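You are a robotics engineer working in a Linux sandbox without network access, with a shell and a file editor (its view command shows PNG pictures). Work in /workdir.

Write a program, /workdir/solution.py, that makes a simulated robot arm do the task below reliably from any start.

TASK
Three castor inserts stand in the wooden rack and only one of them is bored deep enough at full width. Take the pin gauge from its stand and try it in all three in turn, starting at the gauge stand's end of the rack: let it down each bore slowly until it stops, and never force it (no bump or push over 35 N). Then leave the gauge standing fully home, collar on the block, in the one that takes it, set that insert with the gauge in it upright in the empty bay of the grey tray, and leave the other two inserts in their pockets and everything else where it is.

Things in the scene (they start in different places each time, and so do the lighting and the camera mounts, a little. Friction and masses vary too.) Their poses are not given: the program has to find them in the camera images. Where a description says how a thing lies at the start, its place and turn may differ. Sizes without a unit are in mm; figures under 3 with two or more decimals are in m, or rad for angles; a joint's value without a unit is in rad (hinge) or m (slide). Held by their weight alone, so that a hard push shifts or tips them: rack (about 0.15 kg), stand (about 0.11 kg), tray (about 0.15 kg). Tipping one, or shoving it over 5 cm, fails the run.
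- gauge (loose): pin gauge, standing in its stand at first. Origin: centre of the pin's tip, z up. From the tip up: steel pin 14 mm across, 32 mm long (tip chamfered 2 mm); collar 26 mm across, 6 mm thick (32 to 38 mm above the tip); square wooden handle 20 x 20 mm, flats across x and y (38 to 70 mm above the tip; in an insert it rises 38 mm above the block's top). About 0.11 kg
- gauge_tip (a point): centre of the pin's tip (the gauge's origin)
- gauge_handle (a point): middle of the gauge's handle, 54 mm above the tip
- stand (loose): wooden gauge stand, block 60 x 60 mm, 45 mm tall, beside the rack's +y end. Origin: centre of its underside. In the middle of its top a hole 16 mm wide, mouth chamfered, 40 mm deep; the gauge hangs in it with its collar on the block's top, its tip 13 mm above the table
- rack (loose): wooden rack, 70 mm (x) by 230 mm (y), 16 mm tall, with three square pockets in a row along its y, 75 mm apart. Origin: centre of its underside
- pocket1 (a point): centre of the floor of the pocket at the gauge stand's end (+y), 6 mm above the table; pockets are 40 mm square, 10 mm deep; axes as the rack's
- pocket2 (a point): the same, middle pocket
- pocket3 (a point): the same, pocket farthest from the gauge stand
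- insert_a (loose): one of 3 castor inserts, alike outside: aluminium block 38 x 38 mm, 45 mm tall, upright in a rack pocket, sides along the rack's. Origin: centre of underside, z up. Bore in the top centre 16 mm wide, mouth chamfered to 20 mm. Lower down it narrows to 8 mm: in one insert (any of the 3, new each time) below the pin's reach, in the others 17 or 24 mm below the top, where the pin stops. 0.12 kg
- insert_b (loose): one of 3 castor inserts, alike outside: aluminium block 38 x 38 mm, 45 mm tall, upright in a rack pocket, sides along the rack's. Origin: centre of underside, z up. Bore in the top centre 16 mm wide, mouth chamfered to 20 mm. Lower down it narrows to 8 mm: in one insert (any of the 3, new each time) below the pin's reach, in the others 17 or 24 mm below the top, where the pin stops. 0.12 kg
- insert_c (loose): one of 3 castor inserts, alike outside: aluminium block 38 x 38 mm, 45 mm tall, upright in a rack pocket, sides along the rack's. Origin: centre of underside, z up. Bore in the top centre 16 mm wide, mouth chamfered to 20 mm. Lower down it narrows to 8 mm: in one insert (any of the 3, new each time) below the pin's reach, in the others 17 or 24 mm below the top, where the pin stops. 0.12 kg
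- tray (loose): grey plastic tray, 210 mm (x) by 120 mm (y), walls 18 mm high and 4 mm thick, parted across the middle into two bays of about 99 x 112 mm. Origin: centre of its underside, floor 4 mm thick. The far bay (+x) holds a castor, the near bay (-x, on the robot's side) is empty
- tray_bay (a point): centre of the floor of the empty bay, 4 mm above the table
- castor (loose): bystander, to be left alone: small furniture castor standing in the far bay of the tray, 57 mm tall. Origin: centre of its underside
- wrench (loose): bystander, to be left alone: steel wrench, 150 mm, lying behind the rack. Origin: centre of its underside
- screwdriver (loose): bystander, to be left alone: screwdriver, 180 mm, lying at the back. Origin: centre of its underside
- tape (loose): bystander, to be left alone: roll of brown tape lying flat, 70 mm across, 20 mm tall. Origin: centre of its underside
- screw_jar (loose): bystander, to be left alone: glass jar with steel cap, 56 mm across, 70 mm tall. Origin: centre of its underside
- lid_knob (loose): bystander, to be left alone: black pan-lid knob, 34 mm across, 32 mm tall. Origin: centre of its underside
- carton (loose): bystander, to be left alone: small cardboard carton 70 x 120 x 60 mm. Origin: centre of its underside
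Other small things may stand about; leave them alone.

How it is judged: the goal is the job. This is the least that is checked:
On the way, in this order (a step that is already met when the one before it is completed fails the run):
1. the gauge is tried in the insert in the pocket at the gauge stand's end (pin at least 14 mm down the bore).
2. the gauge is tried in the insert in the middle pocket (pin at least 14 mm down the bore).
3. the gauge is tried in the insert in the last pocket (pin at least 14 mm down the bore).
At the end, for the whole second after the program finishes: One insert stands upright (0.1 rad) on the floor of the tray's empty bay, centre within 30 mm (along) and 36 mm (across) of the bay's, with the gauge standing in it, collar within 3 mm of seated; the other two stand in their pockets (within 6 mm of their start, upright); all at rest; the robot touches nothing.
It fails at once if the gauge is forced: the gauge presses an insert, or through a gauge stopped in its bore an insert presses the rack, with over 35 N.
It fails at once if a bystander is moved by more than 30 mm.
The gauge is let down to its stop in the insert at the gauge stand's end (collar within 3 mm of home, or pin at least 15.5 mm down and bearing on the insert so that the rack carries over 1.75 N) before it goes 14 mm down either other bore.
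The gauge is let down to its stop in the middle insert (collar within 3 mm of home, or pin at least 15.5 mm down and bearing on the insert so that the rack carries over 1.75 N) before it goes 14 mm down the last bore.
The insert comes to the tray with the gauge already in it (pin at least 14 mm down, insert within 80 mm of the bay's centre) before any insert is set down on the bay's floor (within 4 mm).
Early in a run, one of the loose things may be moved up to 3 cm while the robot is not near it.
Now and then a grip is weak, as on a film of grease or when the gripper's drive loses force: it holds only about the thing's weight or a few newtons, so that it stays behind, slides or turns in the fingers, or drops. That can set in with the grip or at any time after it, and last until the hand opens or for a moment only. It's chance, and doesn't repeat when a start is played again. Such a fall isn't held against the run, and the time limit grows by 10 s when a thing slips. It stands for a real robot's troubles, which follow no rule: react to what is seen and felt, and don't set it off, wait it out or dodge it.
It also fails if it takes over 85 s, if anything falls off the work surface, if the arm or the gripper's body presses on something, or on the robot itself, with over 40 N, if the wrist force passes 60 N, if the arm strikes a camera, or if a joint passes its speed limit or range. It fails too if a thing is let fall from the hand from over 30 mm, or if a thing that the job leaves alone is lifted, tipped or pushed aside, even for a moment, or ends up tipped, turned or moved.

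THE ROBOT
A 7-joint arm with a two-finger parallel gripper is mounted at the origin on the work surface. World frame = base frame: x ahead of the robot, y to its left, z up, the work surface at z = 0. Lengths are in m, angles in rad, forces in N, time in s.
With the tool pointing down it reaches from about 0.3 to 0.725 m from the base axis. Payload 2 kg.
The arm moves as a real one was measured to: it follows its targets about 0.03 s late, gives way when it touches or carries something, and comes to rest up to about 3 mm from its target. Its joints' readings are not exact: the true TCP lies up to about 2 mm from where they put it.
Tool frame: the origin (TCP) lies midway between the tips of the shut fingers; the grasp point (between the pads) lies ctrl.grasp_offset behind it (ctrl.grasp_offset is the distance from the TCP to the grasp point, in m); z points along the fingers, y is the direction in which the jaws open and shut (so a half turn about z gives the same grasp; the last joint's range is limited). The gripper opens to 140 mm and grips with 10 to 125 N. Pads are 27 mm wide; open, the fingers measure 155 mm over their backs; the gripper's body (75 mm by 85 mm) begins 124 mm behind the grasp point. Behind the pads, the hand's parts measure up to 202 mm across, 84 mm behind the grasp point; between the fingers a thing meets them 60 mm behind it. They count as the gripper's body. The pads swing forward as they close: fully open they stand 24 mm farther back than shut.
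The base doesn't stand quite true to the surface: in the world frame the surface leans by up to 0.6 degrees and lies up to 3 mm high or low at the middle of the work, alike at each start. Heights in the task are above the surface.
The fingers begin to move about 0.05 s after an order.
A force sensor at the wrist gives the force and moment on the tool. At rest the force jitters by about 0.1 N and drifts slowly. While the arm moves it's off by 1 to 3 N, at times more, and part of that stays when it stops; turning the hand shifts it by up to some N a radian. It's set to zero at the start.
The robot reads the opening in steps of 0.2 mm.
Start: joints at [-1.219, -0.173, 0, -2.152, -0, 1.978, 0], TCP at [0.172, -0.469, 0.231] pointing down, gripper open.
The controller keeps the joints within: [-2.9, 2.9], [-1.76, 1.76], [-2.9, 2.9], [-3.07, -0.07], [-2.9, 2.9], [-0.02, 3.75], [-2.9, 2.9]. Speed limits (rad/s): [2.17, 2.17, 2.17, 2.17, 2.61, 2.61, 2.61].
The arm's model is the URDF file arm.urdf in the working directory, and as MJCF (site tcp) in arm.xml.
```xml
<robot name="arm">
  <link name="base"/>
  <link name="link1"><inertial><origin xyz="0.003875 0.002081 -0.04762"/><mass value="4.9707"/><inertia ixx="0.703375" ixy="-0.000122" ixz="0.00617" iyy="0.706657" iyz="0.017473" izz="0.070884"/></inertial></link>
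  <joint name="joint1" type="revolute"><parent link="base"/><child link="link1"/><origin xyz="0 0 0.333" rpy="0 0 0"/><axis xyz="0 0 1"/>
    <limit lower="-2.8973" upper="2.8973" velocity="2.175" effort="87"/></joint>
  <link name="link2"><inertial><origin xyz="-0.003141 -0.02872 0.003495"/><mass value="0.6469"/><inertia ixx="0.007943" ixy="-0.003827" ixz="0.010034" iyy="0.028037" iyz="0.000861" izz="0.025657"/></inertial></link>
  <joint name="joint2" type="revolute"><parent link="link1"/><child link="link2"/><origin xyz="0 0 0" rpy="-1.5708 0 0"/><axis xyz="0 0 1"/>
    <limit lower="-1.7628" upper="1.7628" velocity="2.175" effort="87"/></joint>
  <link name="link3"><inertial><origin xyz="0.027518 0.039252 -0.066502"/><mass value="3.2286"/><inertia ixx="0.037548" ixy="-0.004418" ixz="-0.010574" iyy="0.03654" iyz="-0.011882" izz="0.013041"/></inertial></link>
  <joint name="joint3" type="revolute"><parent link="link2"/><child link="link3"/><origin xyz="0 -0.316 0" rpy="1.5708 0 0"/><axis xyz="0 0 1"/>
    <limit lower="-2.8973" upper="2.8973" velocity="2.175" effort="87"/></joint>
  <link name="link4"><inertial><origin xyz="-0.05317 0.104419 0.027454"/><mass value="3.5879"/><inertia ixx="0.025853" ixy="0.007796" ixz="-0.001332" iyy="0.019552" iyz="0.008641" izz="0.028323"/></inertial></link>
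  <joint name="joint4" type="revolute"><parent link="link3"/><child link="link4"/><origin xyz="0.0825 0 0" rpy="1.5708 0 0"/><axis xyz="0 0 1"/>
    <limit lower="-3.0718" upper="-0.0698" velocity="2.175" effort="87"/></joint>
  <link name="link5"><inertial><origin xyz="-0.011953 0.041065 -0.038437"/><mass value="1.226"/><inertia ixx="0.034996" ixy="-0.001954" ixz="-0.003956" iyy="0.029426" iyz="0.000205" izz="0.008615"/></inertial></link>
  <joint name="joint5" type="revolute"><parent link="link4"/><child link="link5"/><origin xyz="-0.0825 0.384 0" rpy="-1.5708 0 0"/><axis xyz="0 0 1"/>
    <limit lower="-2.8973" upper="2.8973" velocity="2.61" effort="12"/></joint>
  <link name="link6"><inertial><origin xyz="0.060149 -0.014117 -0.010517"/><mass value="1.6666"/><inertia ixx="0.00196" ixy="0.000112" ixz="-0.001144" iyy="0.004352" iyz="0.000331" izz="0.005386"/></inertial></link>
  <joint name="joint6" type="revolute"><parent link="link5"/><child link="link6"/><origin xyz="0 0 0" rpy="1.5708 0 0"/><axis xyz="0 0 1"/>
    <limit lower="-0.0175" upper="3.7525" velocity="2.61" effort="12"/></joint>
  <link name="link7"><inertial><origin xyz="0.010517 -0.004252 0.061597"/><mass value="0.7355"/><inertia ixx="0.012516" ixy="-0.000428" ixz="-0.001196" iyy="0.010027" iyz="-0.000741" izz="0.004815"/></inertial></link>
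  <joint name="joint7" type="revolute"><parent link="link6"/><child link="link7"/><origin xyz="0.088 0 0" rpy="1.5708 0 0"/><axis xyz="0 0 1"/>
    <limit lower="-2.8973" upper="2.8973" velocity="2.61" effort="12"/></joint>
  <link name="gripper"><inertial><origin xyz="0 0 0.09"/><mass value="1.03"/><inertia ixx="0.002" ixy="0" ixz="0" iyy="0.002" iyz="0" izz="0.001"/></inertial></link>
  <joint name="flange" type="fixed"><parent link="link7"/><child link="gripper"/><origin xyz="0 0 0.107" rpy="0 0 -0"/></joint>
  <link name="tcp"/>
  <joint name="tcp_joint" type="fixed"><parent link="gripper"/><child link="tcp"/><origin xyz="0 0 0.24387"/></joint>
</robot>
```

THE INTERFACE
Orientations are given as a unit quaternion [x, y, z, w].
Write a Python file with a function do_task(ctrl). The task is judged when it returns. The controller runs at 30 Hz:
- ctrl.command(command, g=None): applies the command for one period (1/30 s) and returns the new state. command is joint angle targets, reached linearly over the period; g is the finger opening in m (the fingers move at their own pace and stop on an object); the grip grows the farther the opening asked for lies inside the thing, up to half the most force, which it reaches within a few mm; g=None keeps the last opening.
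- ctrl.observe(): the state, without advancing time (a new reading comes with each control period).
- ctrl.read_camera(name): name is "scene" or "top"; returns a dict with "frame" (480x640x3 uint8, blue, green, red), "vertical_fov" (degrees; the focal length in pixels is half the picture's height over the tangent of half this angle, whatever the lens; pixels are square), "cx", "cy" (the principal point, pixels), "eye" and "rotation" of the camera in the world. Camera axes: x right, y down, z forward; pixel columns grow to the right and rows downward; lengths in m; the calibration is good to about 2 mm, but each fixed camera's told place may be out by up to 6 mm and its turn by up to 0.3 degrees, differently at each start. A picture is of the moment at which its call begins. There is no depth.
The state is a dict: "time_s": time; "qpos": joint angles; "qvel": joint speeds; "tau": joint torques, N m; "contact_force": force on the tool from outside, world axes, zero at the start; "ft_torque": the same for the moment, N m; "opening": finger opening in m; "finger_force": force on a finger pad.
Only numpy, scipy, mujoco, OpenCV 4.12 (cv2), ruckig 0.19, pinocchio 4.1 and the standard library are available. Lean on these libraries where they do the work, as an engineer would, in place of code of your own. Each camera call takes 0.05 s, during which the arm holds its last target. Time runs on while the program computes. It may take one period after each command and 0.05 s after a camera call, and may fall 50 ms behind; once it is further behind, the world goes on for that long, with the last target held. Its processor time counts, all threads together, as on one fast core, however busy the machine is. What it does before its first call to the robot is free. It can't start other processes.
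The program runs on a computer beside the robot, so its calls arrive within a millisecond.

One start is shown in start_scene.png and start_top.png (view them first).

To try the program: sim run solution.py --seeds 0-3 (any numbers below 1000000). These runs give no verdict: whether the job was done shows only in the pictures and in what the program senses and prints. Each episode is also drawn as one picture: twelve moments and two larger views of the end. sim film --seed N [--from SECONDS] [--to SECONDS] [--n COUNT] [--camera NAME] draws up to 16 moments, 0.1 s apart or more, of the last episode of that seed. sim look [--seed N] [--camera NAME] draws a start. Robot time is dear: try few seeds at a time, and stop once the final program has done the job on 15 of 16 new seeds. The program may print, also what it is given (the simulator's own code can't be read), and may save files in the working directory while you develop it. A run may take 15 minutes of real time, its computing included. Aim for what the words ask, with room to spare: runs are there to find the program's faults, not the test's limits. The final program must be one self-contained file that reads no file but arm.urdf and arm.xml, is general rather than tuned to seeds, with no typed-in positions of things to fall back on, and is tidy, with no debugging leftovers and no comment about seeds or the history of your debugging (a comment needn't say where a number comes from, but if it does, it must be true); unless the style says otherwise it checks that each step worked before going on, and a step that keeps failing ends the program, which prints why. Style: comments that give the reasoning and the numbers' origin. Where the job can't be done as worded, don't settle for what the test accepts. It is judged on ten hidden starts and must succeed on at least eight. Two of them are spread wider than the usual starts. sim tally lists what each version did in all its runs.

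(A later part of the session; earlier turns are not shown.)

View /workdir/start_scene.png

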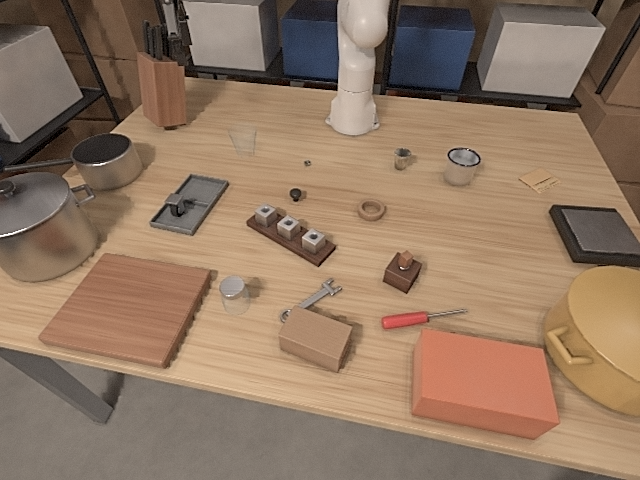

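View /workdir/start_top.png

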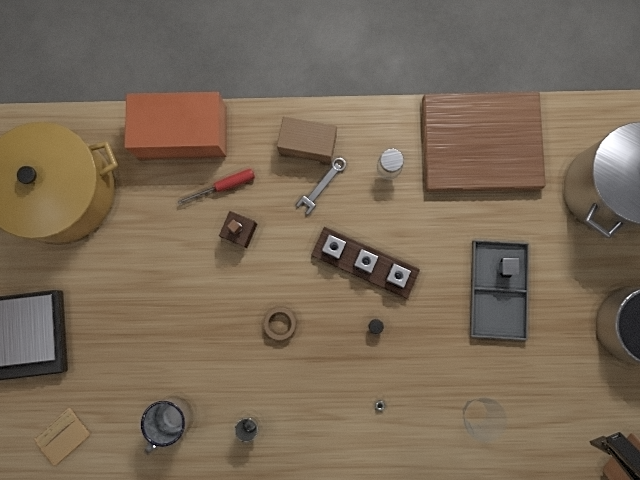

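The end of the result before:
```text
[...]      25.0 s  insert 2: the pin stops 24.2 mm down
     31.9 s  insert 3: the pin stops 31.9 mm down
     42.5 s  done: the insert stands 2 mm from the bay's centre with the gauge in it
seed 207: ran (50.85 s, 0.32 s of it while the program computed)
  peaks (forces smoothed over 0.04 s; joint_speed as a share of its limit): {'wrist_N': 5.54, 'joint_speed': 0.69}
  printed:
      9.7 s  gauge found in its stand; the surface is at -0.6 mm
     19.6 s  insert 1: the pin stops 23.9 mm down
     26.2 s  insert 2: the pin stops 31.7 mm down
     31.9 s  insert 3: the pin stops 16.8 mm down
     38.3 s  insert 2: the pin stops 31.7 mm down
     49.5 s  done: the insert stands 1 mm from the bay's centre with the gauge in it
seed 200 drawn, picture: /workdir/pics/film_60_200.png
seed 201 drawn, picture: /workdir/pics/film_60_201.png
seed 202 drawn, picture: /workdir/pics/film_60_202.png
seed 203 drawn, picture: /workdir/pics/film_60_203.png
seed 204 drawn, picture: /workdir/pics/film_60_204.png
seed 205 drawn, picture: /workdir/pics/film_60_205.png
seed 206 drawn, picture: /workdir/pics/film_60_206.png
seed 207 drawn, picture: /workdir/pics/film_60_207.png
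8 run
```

```bash
cd /workdir; sim run solution.py --seeds 208-215 | tee dev/final3.log | grep -v -e drawn -e printed; python - <<'E'
import cv2,glob,numpy as np
for name,rng in (('a',range(200,208)),('b',range(208,216))):
    r=[]
    for s in rng:
        f=cv2.imread(sorted(glob.glob(f'pics/film_*_{s}.png'))[-1]); t=f[675:,:600]; c=f[675:,600:]
        im=np.hstack([t[90:360,140:560],cv2.resize(c[130:310,100:460],None,fx=1.5,fy=1.5,interpolation=cv2.INTER_CUBIC)]); cv2.putText(im,str(s),(4,20),0,.7,(0,255,0),2); r.append(im)
    cv2.imwrite(f'dev/{name}.png',np.vstack([np.hstack(r[i:i+2]) for i in range(0,8,2)]))
E
```

View /workdir/dev/a.png

View /workdir/dev/b.png

```text
seed 208: ran (44.32 s, 0.57 s of it while the program computed)
  peaks (forces smoothed over 0.04 s; joint_speed as a share of its limit): {'wrist_N': 5.57, 'joint_speed': 0.72}
     10.0 s  gauge found in its stand; the surface is at +0.5 mm
     19.0 s  insert 1: the pin stops 17.5 mm down
     25.0 s  insert 2: the pin stops 24.5 mm down
     31.7 s  insert 3: the pin stops 32.4 mm down
     42.9 s  done: the insert stands 3 mm from the bay's centre with the gauge in it
seed 209: ran (57.27 s, 0.47 s of it while the program computed)
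  peaks (forces smoothed over 0.04 s; joint_speed as a share of its limit): {'wrist_N': 8.63, 'joint_speed': 0.8}
     10.1 s  gauge found in its stand; the surface is at -0.5 mm
     20.3 s  insert 1: the pin stops 31.5 mm down
     26.5 s  insert 2: the pin stops 23.5 mm down
     31.9 s  insert 3: the pin stops 16.2 mm down
     38.9 s  insert 1: the pin stops 31.5 mm down
     55.9 s  done: the insert stands 0 mm from the bay's centre with the gauge in it
seed 210: ran (51.93 s, 0.47 s of it while the program computed)
  peaks (forces smoothed over 0.04 s; joint_speed as a share of its limit): {'wrist_N': 5.52, 'joint_speed': 0.74}
     10.2 s  gauge found in its stand; the surface is at +0.7 mm
     20.3 s  insert 1: the pin stops 32.6 mm down
     26.6 s  insert 2: the pin stops 24.9 mm down
     32.3 s  insert 3: the pin stops 17.9 mm down
     39.1 s  insert 1: the pin stops 32.6 mm down
     50.5 s  done: the insert stands 17 mm from the bay's centre with the gauge in it
seed 211: ran (52.88 s, 0.47 s of it while the program computed)
  peaks (forces smoothed over 0.04 s; joint_speed as a share of its limit): {'wrist_N': 5.23, 'joint_speed': 0.74}
     11.0 s  gauge found in its stand; the surface is at -0.0 mm
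     20.4 s  insert 1: the pin stops 24.1 mm down
     27.2 s  insert 2: the pin stops 32.1 mm down
     32.9 s  insert 3: the pin stops 17.4 mm down
     39.4 s  insert 2: the pin stops 32.1 mm down
     51.5 s  done: the insert stands 2 mm from the bay's centre with the gauge in it
seed 212: ran (54.96 s, 0.39 s of it while the program computed)
  peaks (forces smoothed over 0.04 s; joint_speed as a share of its limit): {'wrist_N': 5.16, 'joint_speed': 0.74}
      9.7 s  gauge found in its stand; the surface is at +0.8 mm
     14.0 s  no firm grip on the gauge; gripping again
     23.7 s  insert 1: the pin stops 32.3 mm down
     29.9 s  insert 2: the pin stops 24.6 mm down
     35.5 s  insert 3: the pin stops 17.8 mm down
     42.3 s  insert 1: the pin stops 32.3 mm down
     53.6 s  done: the insert stands 0 mm from the bay's centre with the gauge in it
seed 213: ran (52.71 s, 0.44 s of it while the program computed)
  peaks (forces smoothed over 0.04 s; joint_speed as a share of its limit): {'wrist_N': 5.14, 'joint_speed': 0.71}
     10.6 s  gauge found in its stand; the surface is at +0.6 mm
     20.9 s  insert 1: the pin stops 32.2 mm down
     26.9 s  insert 2: the pin stops 17.4 mm down
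     32.8 s  insert 3: the pin stops 24.4 mm down
     39.7 s  insert 1: the pin stops 32.2 mm down
     51.3 s  done: the insert stands 3 mm from the bay's centre with the gauge in it
seed 214: ran (52.83 s, 0.16 s of it while the program computed)
  peaks (forces smoothed over 0.04 s; joint_speed as a share of its limit): {'wrist_N': 5.43, 'joint_speed': 0.63}
     10.1 s  gauge found in its stand; the surface is at +1.1 mm
     20.0 s  insert 1: the pin stops 32.8 mm down
     25.7 s  insert 2: the pin stops 18.1 mm down
     31.8 s  insert 3: the pin stops 25.3 mm down
     39.1 s  insert 1: the pin stops 32.8 mm down
     51.4 s  done: the insert stands 1 mm from the bay's centre with the gauge in it
seed 215: ran (52.33 s, 0.33 s of it while the program computed)
  peaks (forces smoothed over 0.04 s; joint_speed as a share of its limit): {'wrist_N': 5.2, 'joint_speed': 0.72}
     10.4 s  gauge found in its stand; the surface is at +0.9 mm
     19.6 s  insert 1: the pin stops 18.2 mm down
     26.2 s  insert 2: the pin stops 33.2 mm down
     32.5 s  insert 3: the pin stops 25.6 mm down
     39.2 s  insert 2: the pin stops 33.2 mm down
     50.9 s  done: the insert stands 2 mm from the bay's centre with the gauge in it
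8 run
```

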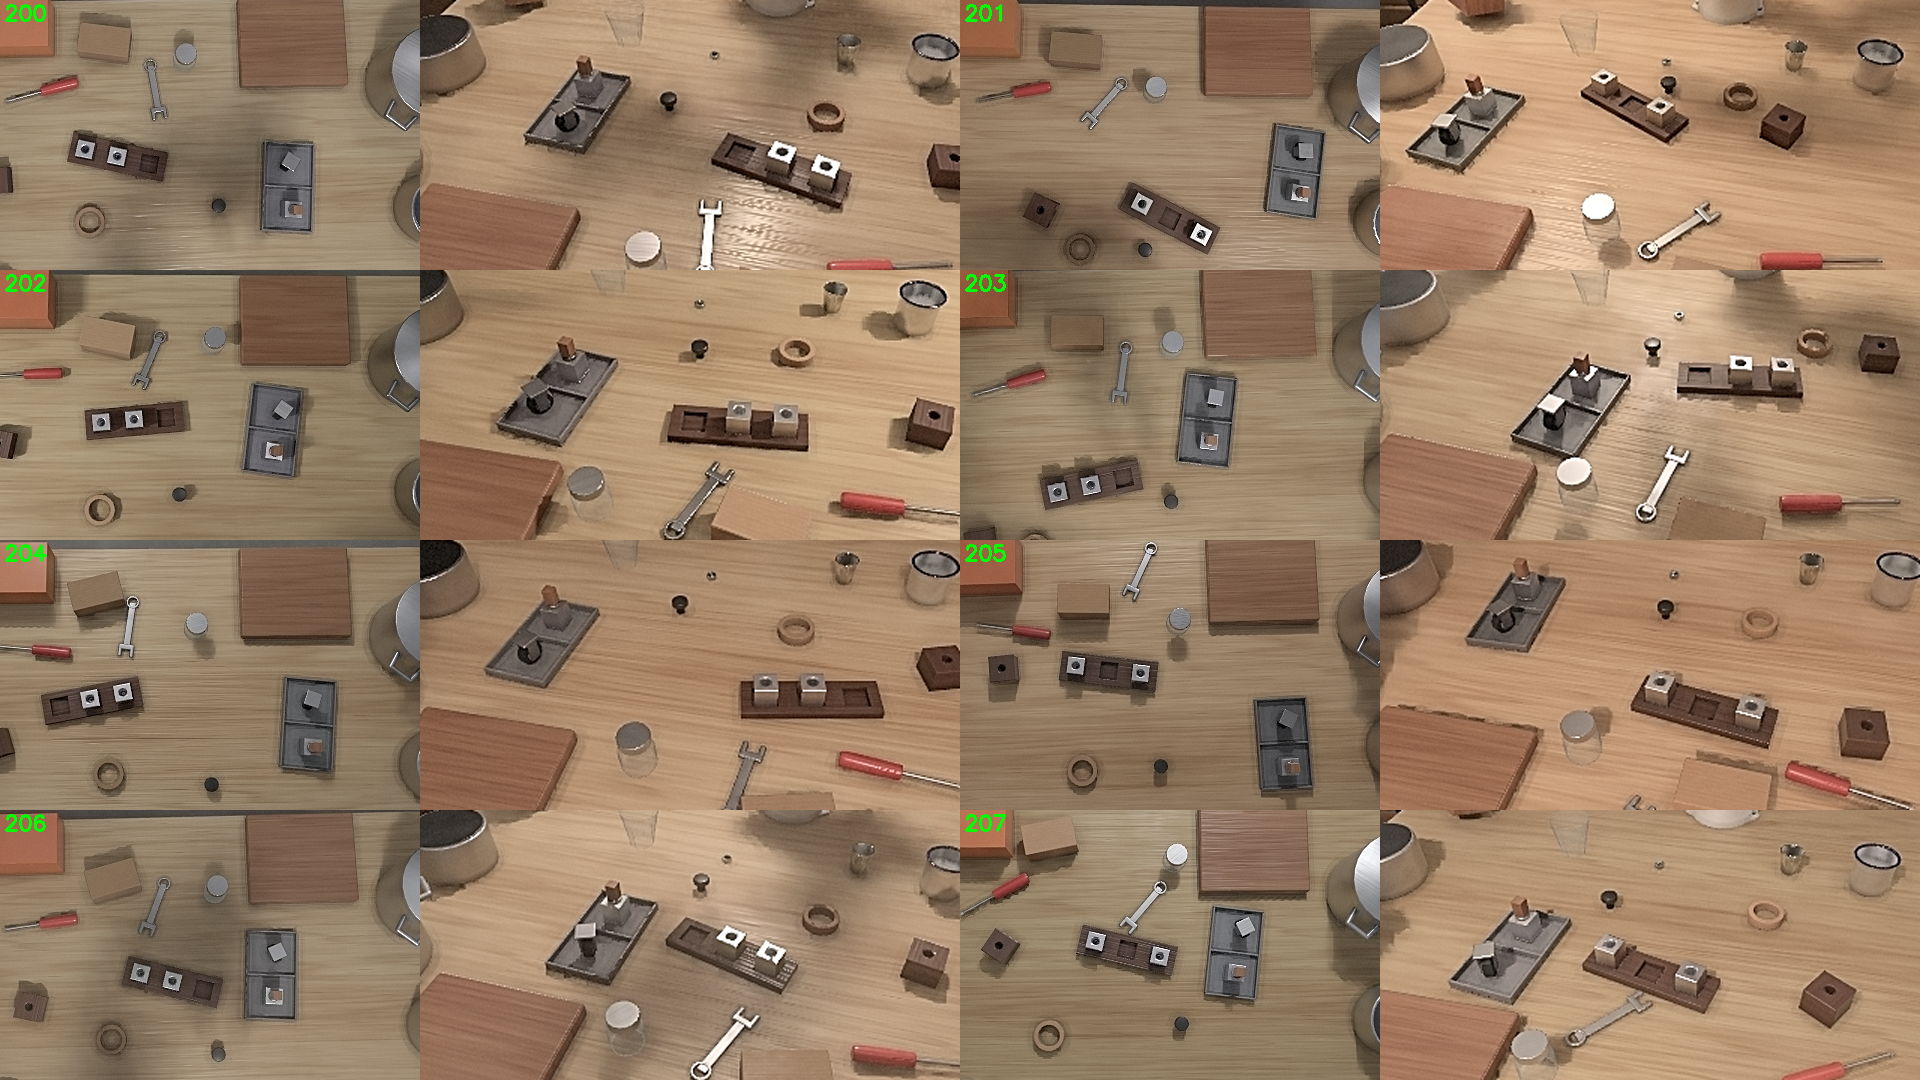

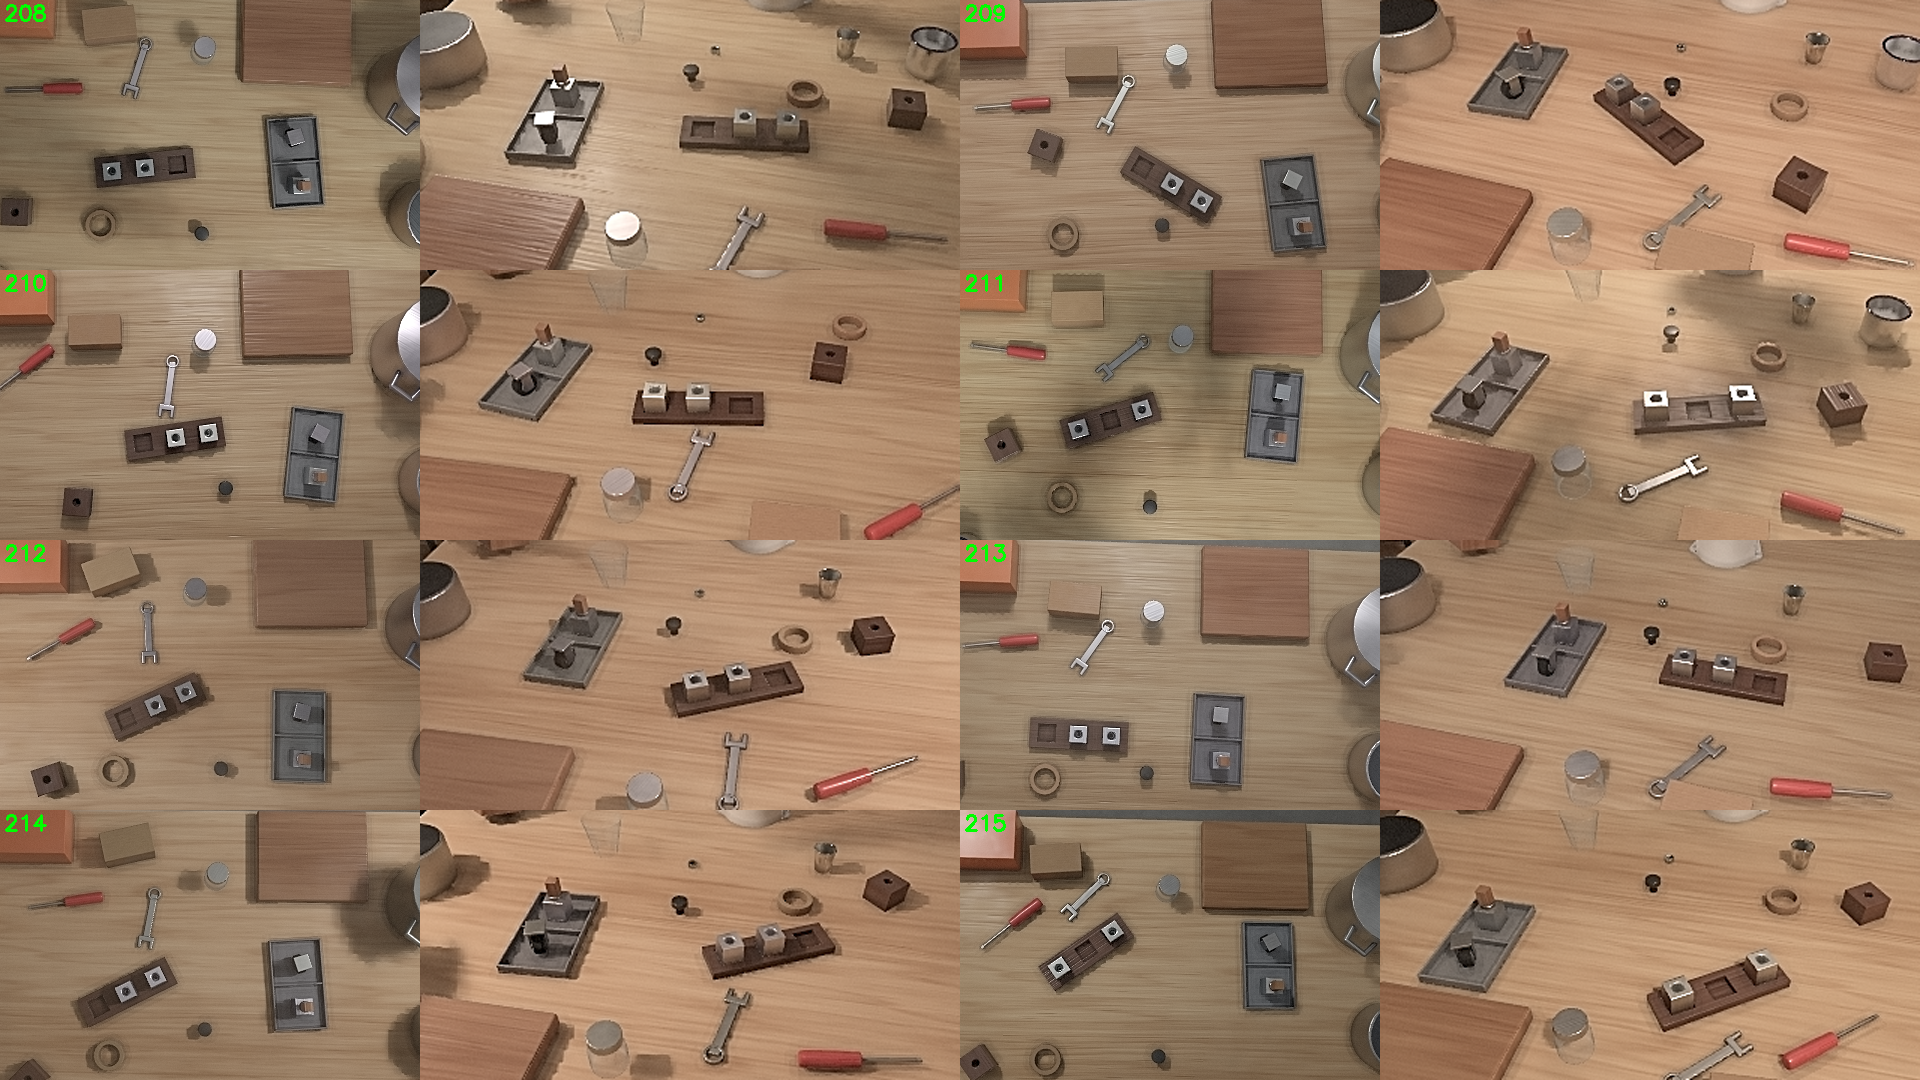

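```bash
cd /workdir; grep -n -i -e "print(" -e seed -e debug -e pickle -e "open(" solution.py; wc -l solution.py; sim tally solution.py | tail -30
```

```text
674:        print(f"{self.arm.state['time_s']:5.1f} s  {text}")
1021:        print(f"Stopped: {reason}")
1021 solution.py
version 1, dev/cap.py: 2 runs, on seeds 0-1; peak wrist force 0 N, highest fall 0 mm, largest shift of a thing to be left alone 0 mm
version 2, dev/cap.py: 12 runs, on seeds 2-13; peak wrist force 0 N, highest fall 0 mm, largest shift of a thing to be left alone 0 mm
version 3, dev/exp1.py: 1 runs, on seeds 0; peak wrist force 1 N, highest fall 0 mm, largest shift of a thing to be left alone 0 mm
version 4, dev/run.py: 2 runs, on seeds 0-1; peak wrist force 7 N, highest fall 3 mm, largest shift of a thing to be left alone 293 mm
version 5, dev/run.py: 6 runs, on seeds 2-7; peak wrist force 7 N, highest fall 1 mm, largest shift of a thing to be left alone 466 mm
version 6, dev/run.py: 6 runs, on seeds 8-13; peak wrist force 6 N, highest fall 49 mm, largest shift of a thing to be left alone 2 mm
version 7, dev/run.py: 4 runs, on seeds 8-11; peak wrist force 10 N, highest fall 60 mm, largest shift of a thing to be left alone 456 mm
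version 8, dev/run.py: 5 runs, on seeds 9-13; peak wrist force 17 N, highest fall 57 mm, largest shift of a thing to be left alone 531 mm
version 9, dev/run.py: 8 runs, on seeds 0-7; peak wrist force 6 N, highest fall 66 mm, largest shift of a thing to be left alone 466 mm
version 10, dev/run.py: 2 runs, on seeds 9-10; peak wrist force 8 N, highest fall 51 mm, largest shift of a thing to be left alone 2 mm
version 11, solution.py: 4 runs, on seeds 100-103; peak wrist force 6 N, highest fall 1 mm, largest shift of a thing to be left alone 421 mm
version 12, solution.py as it stands: 16 runs, on seeds 200-215; peak wrist force 9 N, highest fall 1 mm, largest shift of a thing to be left alone 579 mm
```

```bash
cd /workdir; for s in $(seq 200 215); do sim film --seed $s --camera top --n 2 | sed 's/picture: //' ; done > dev/films.txt; python - <<'E'
import cv2,numpy as np
r=[]
for s,f in zip(range(200,216),open('dev/films.txt').read().split()):
    im=cv2.imread(f); a,b=im[:450,:600],im[:450,600:]
    d=np.log(b+20.)-np.log(a+20.); d-=cv2.GaussianBlur(d,(0,0),10)
    o=np.uint8(np.clip(128+200*d,0,255))[70:400,90:570].copy(); cv2.putText(o,str(s),(4,20),0,.7,(0,255,0),2); r.append(o)
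print(im.shape)
cv2.imwrite('dev/m.png',np.vstack([np.hstack(r[i:i+4]) for i in range(0,16,4)]))
E
```

View /workdir/dev/m.png

```text
(450, 1200, 3)
```

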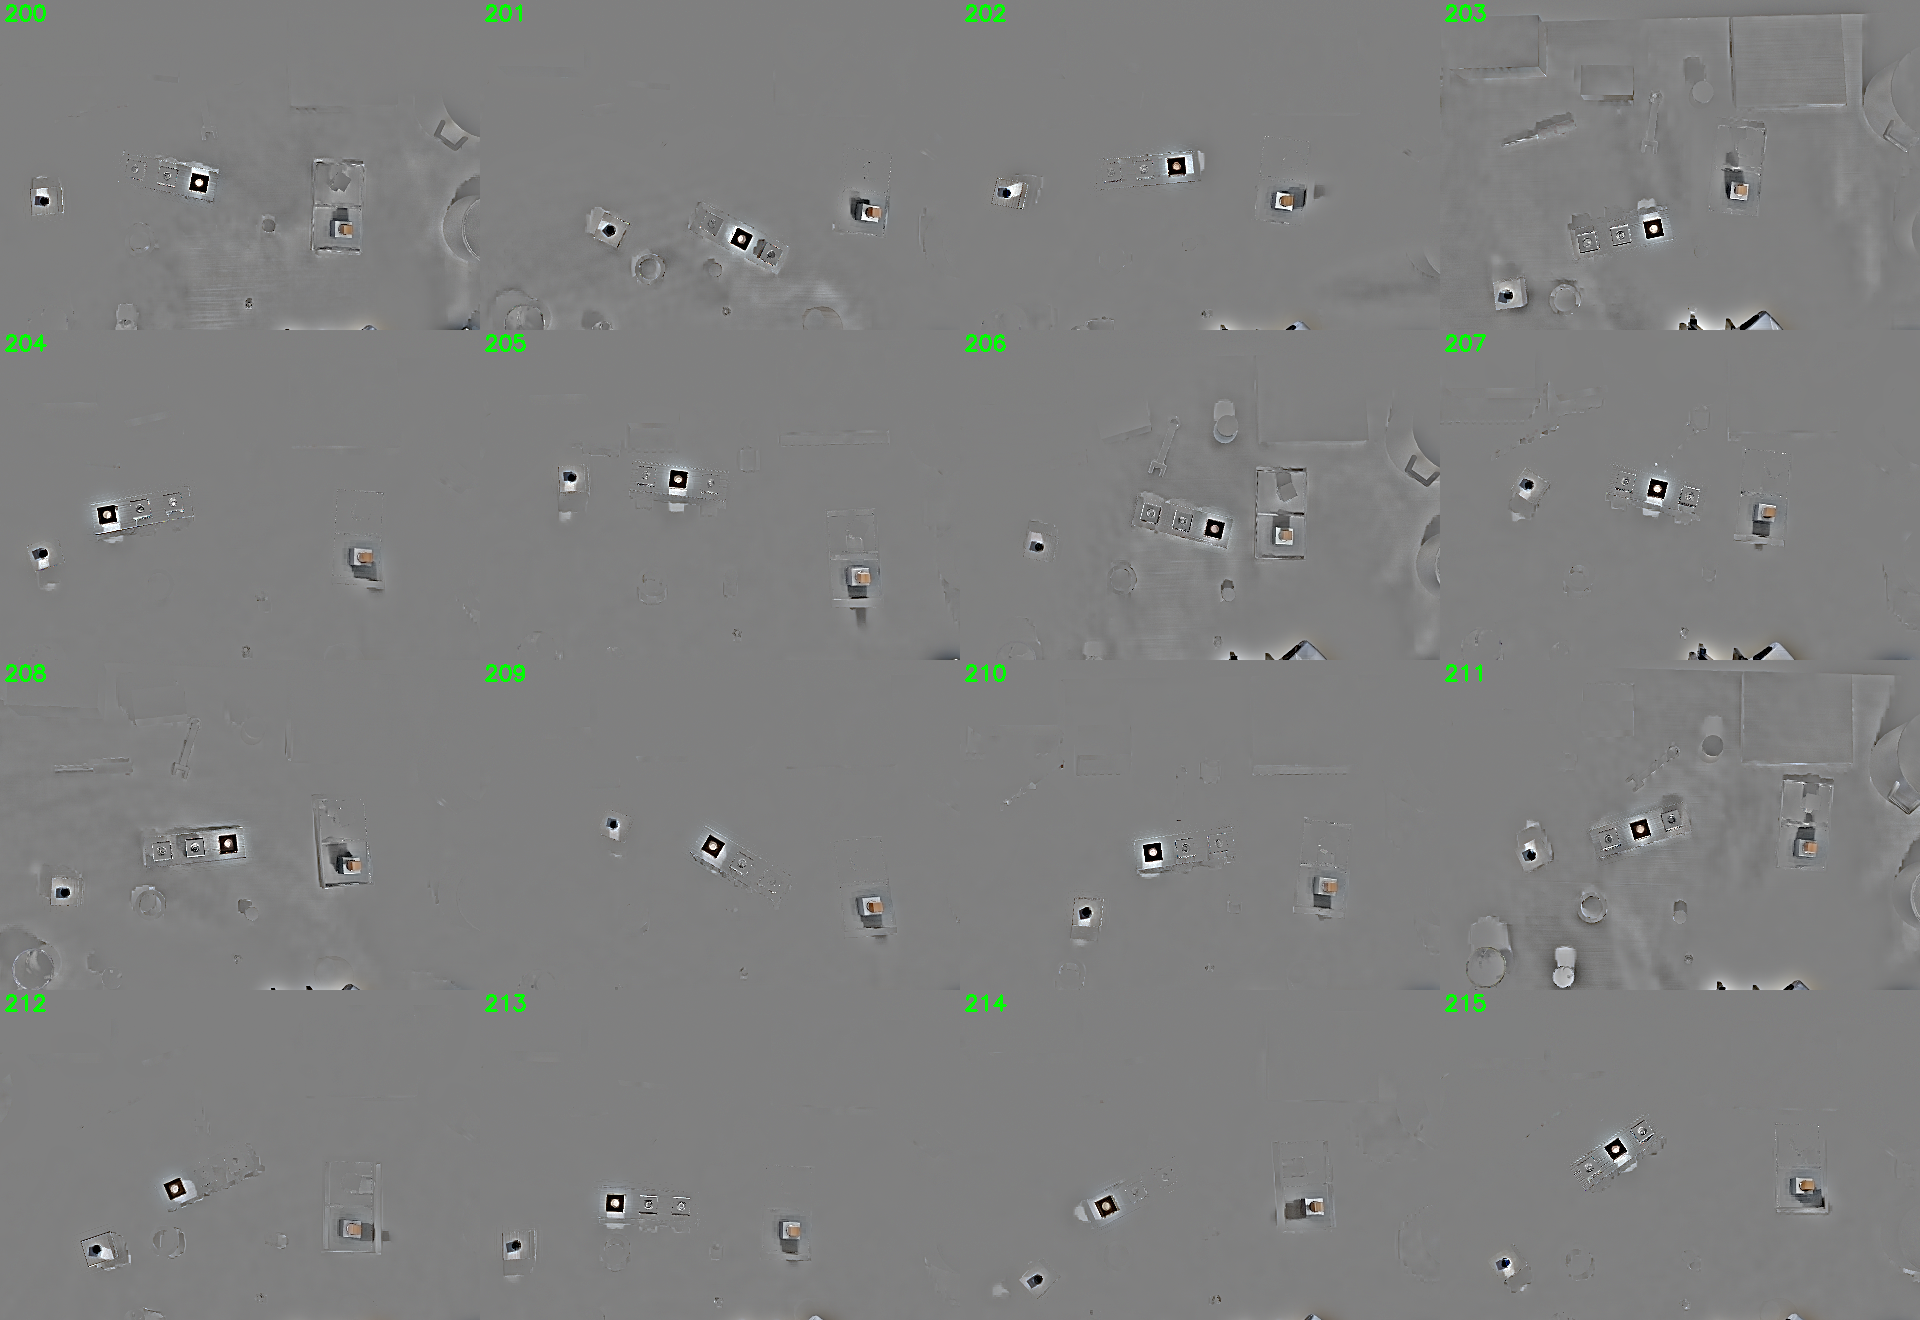

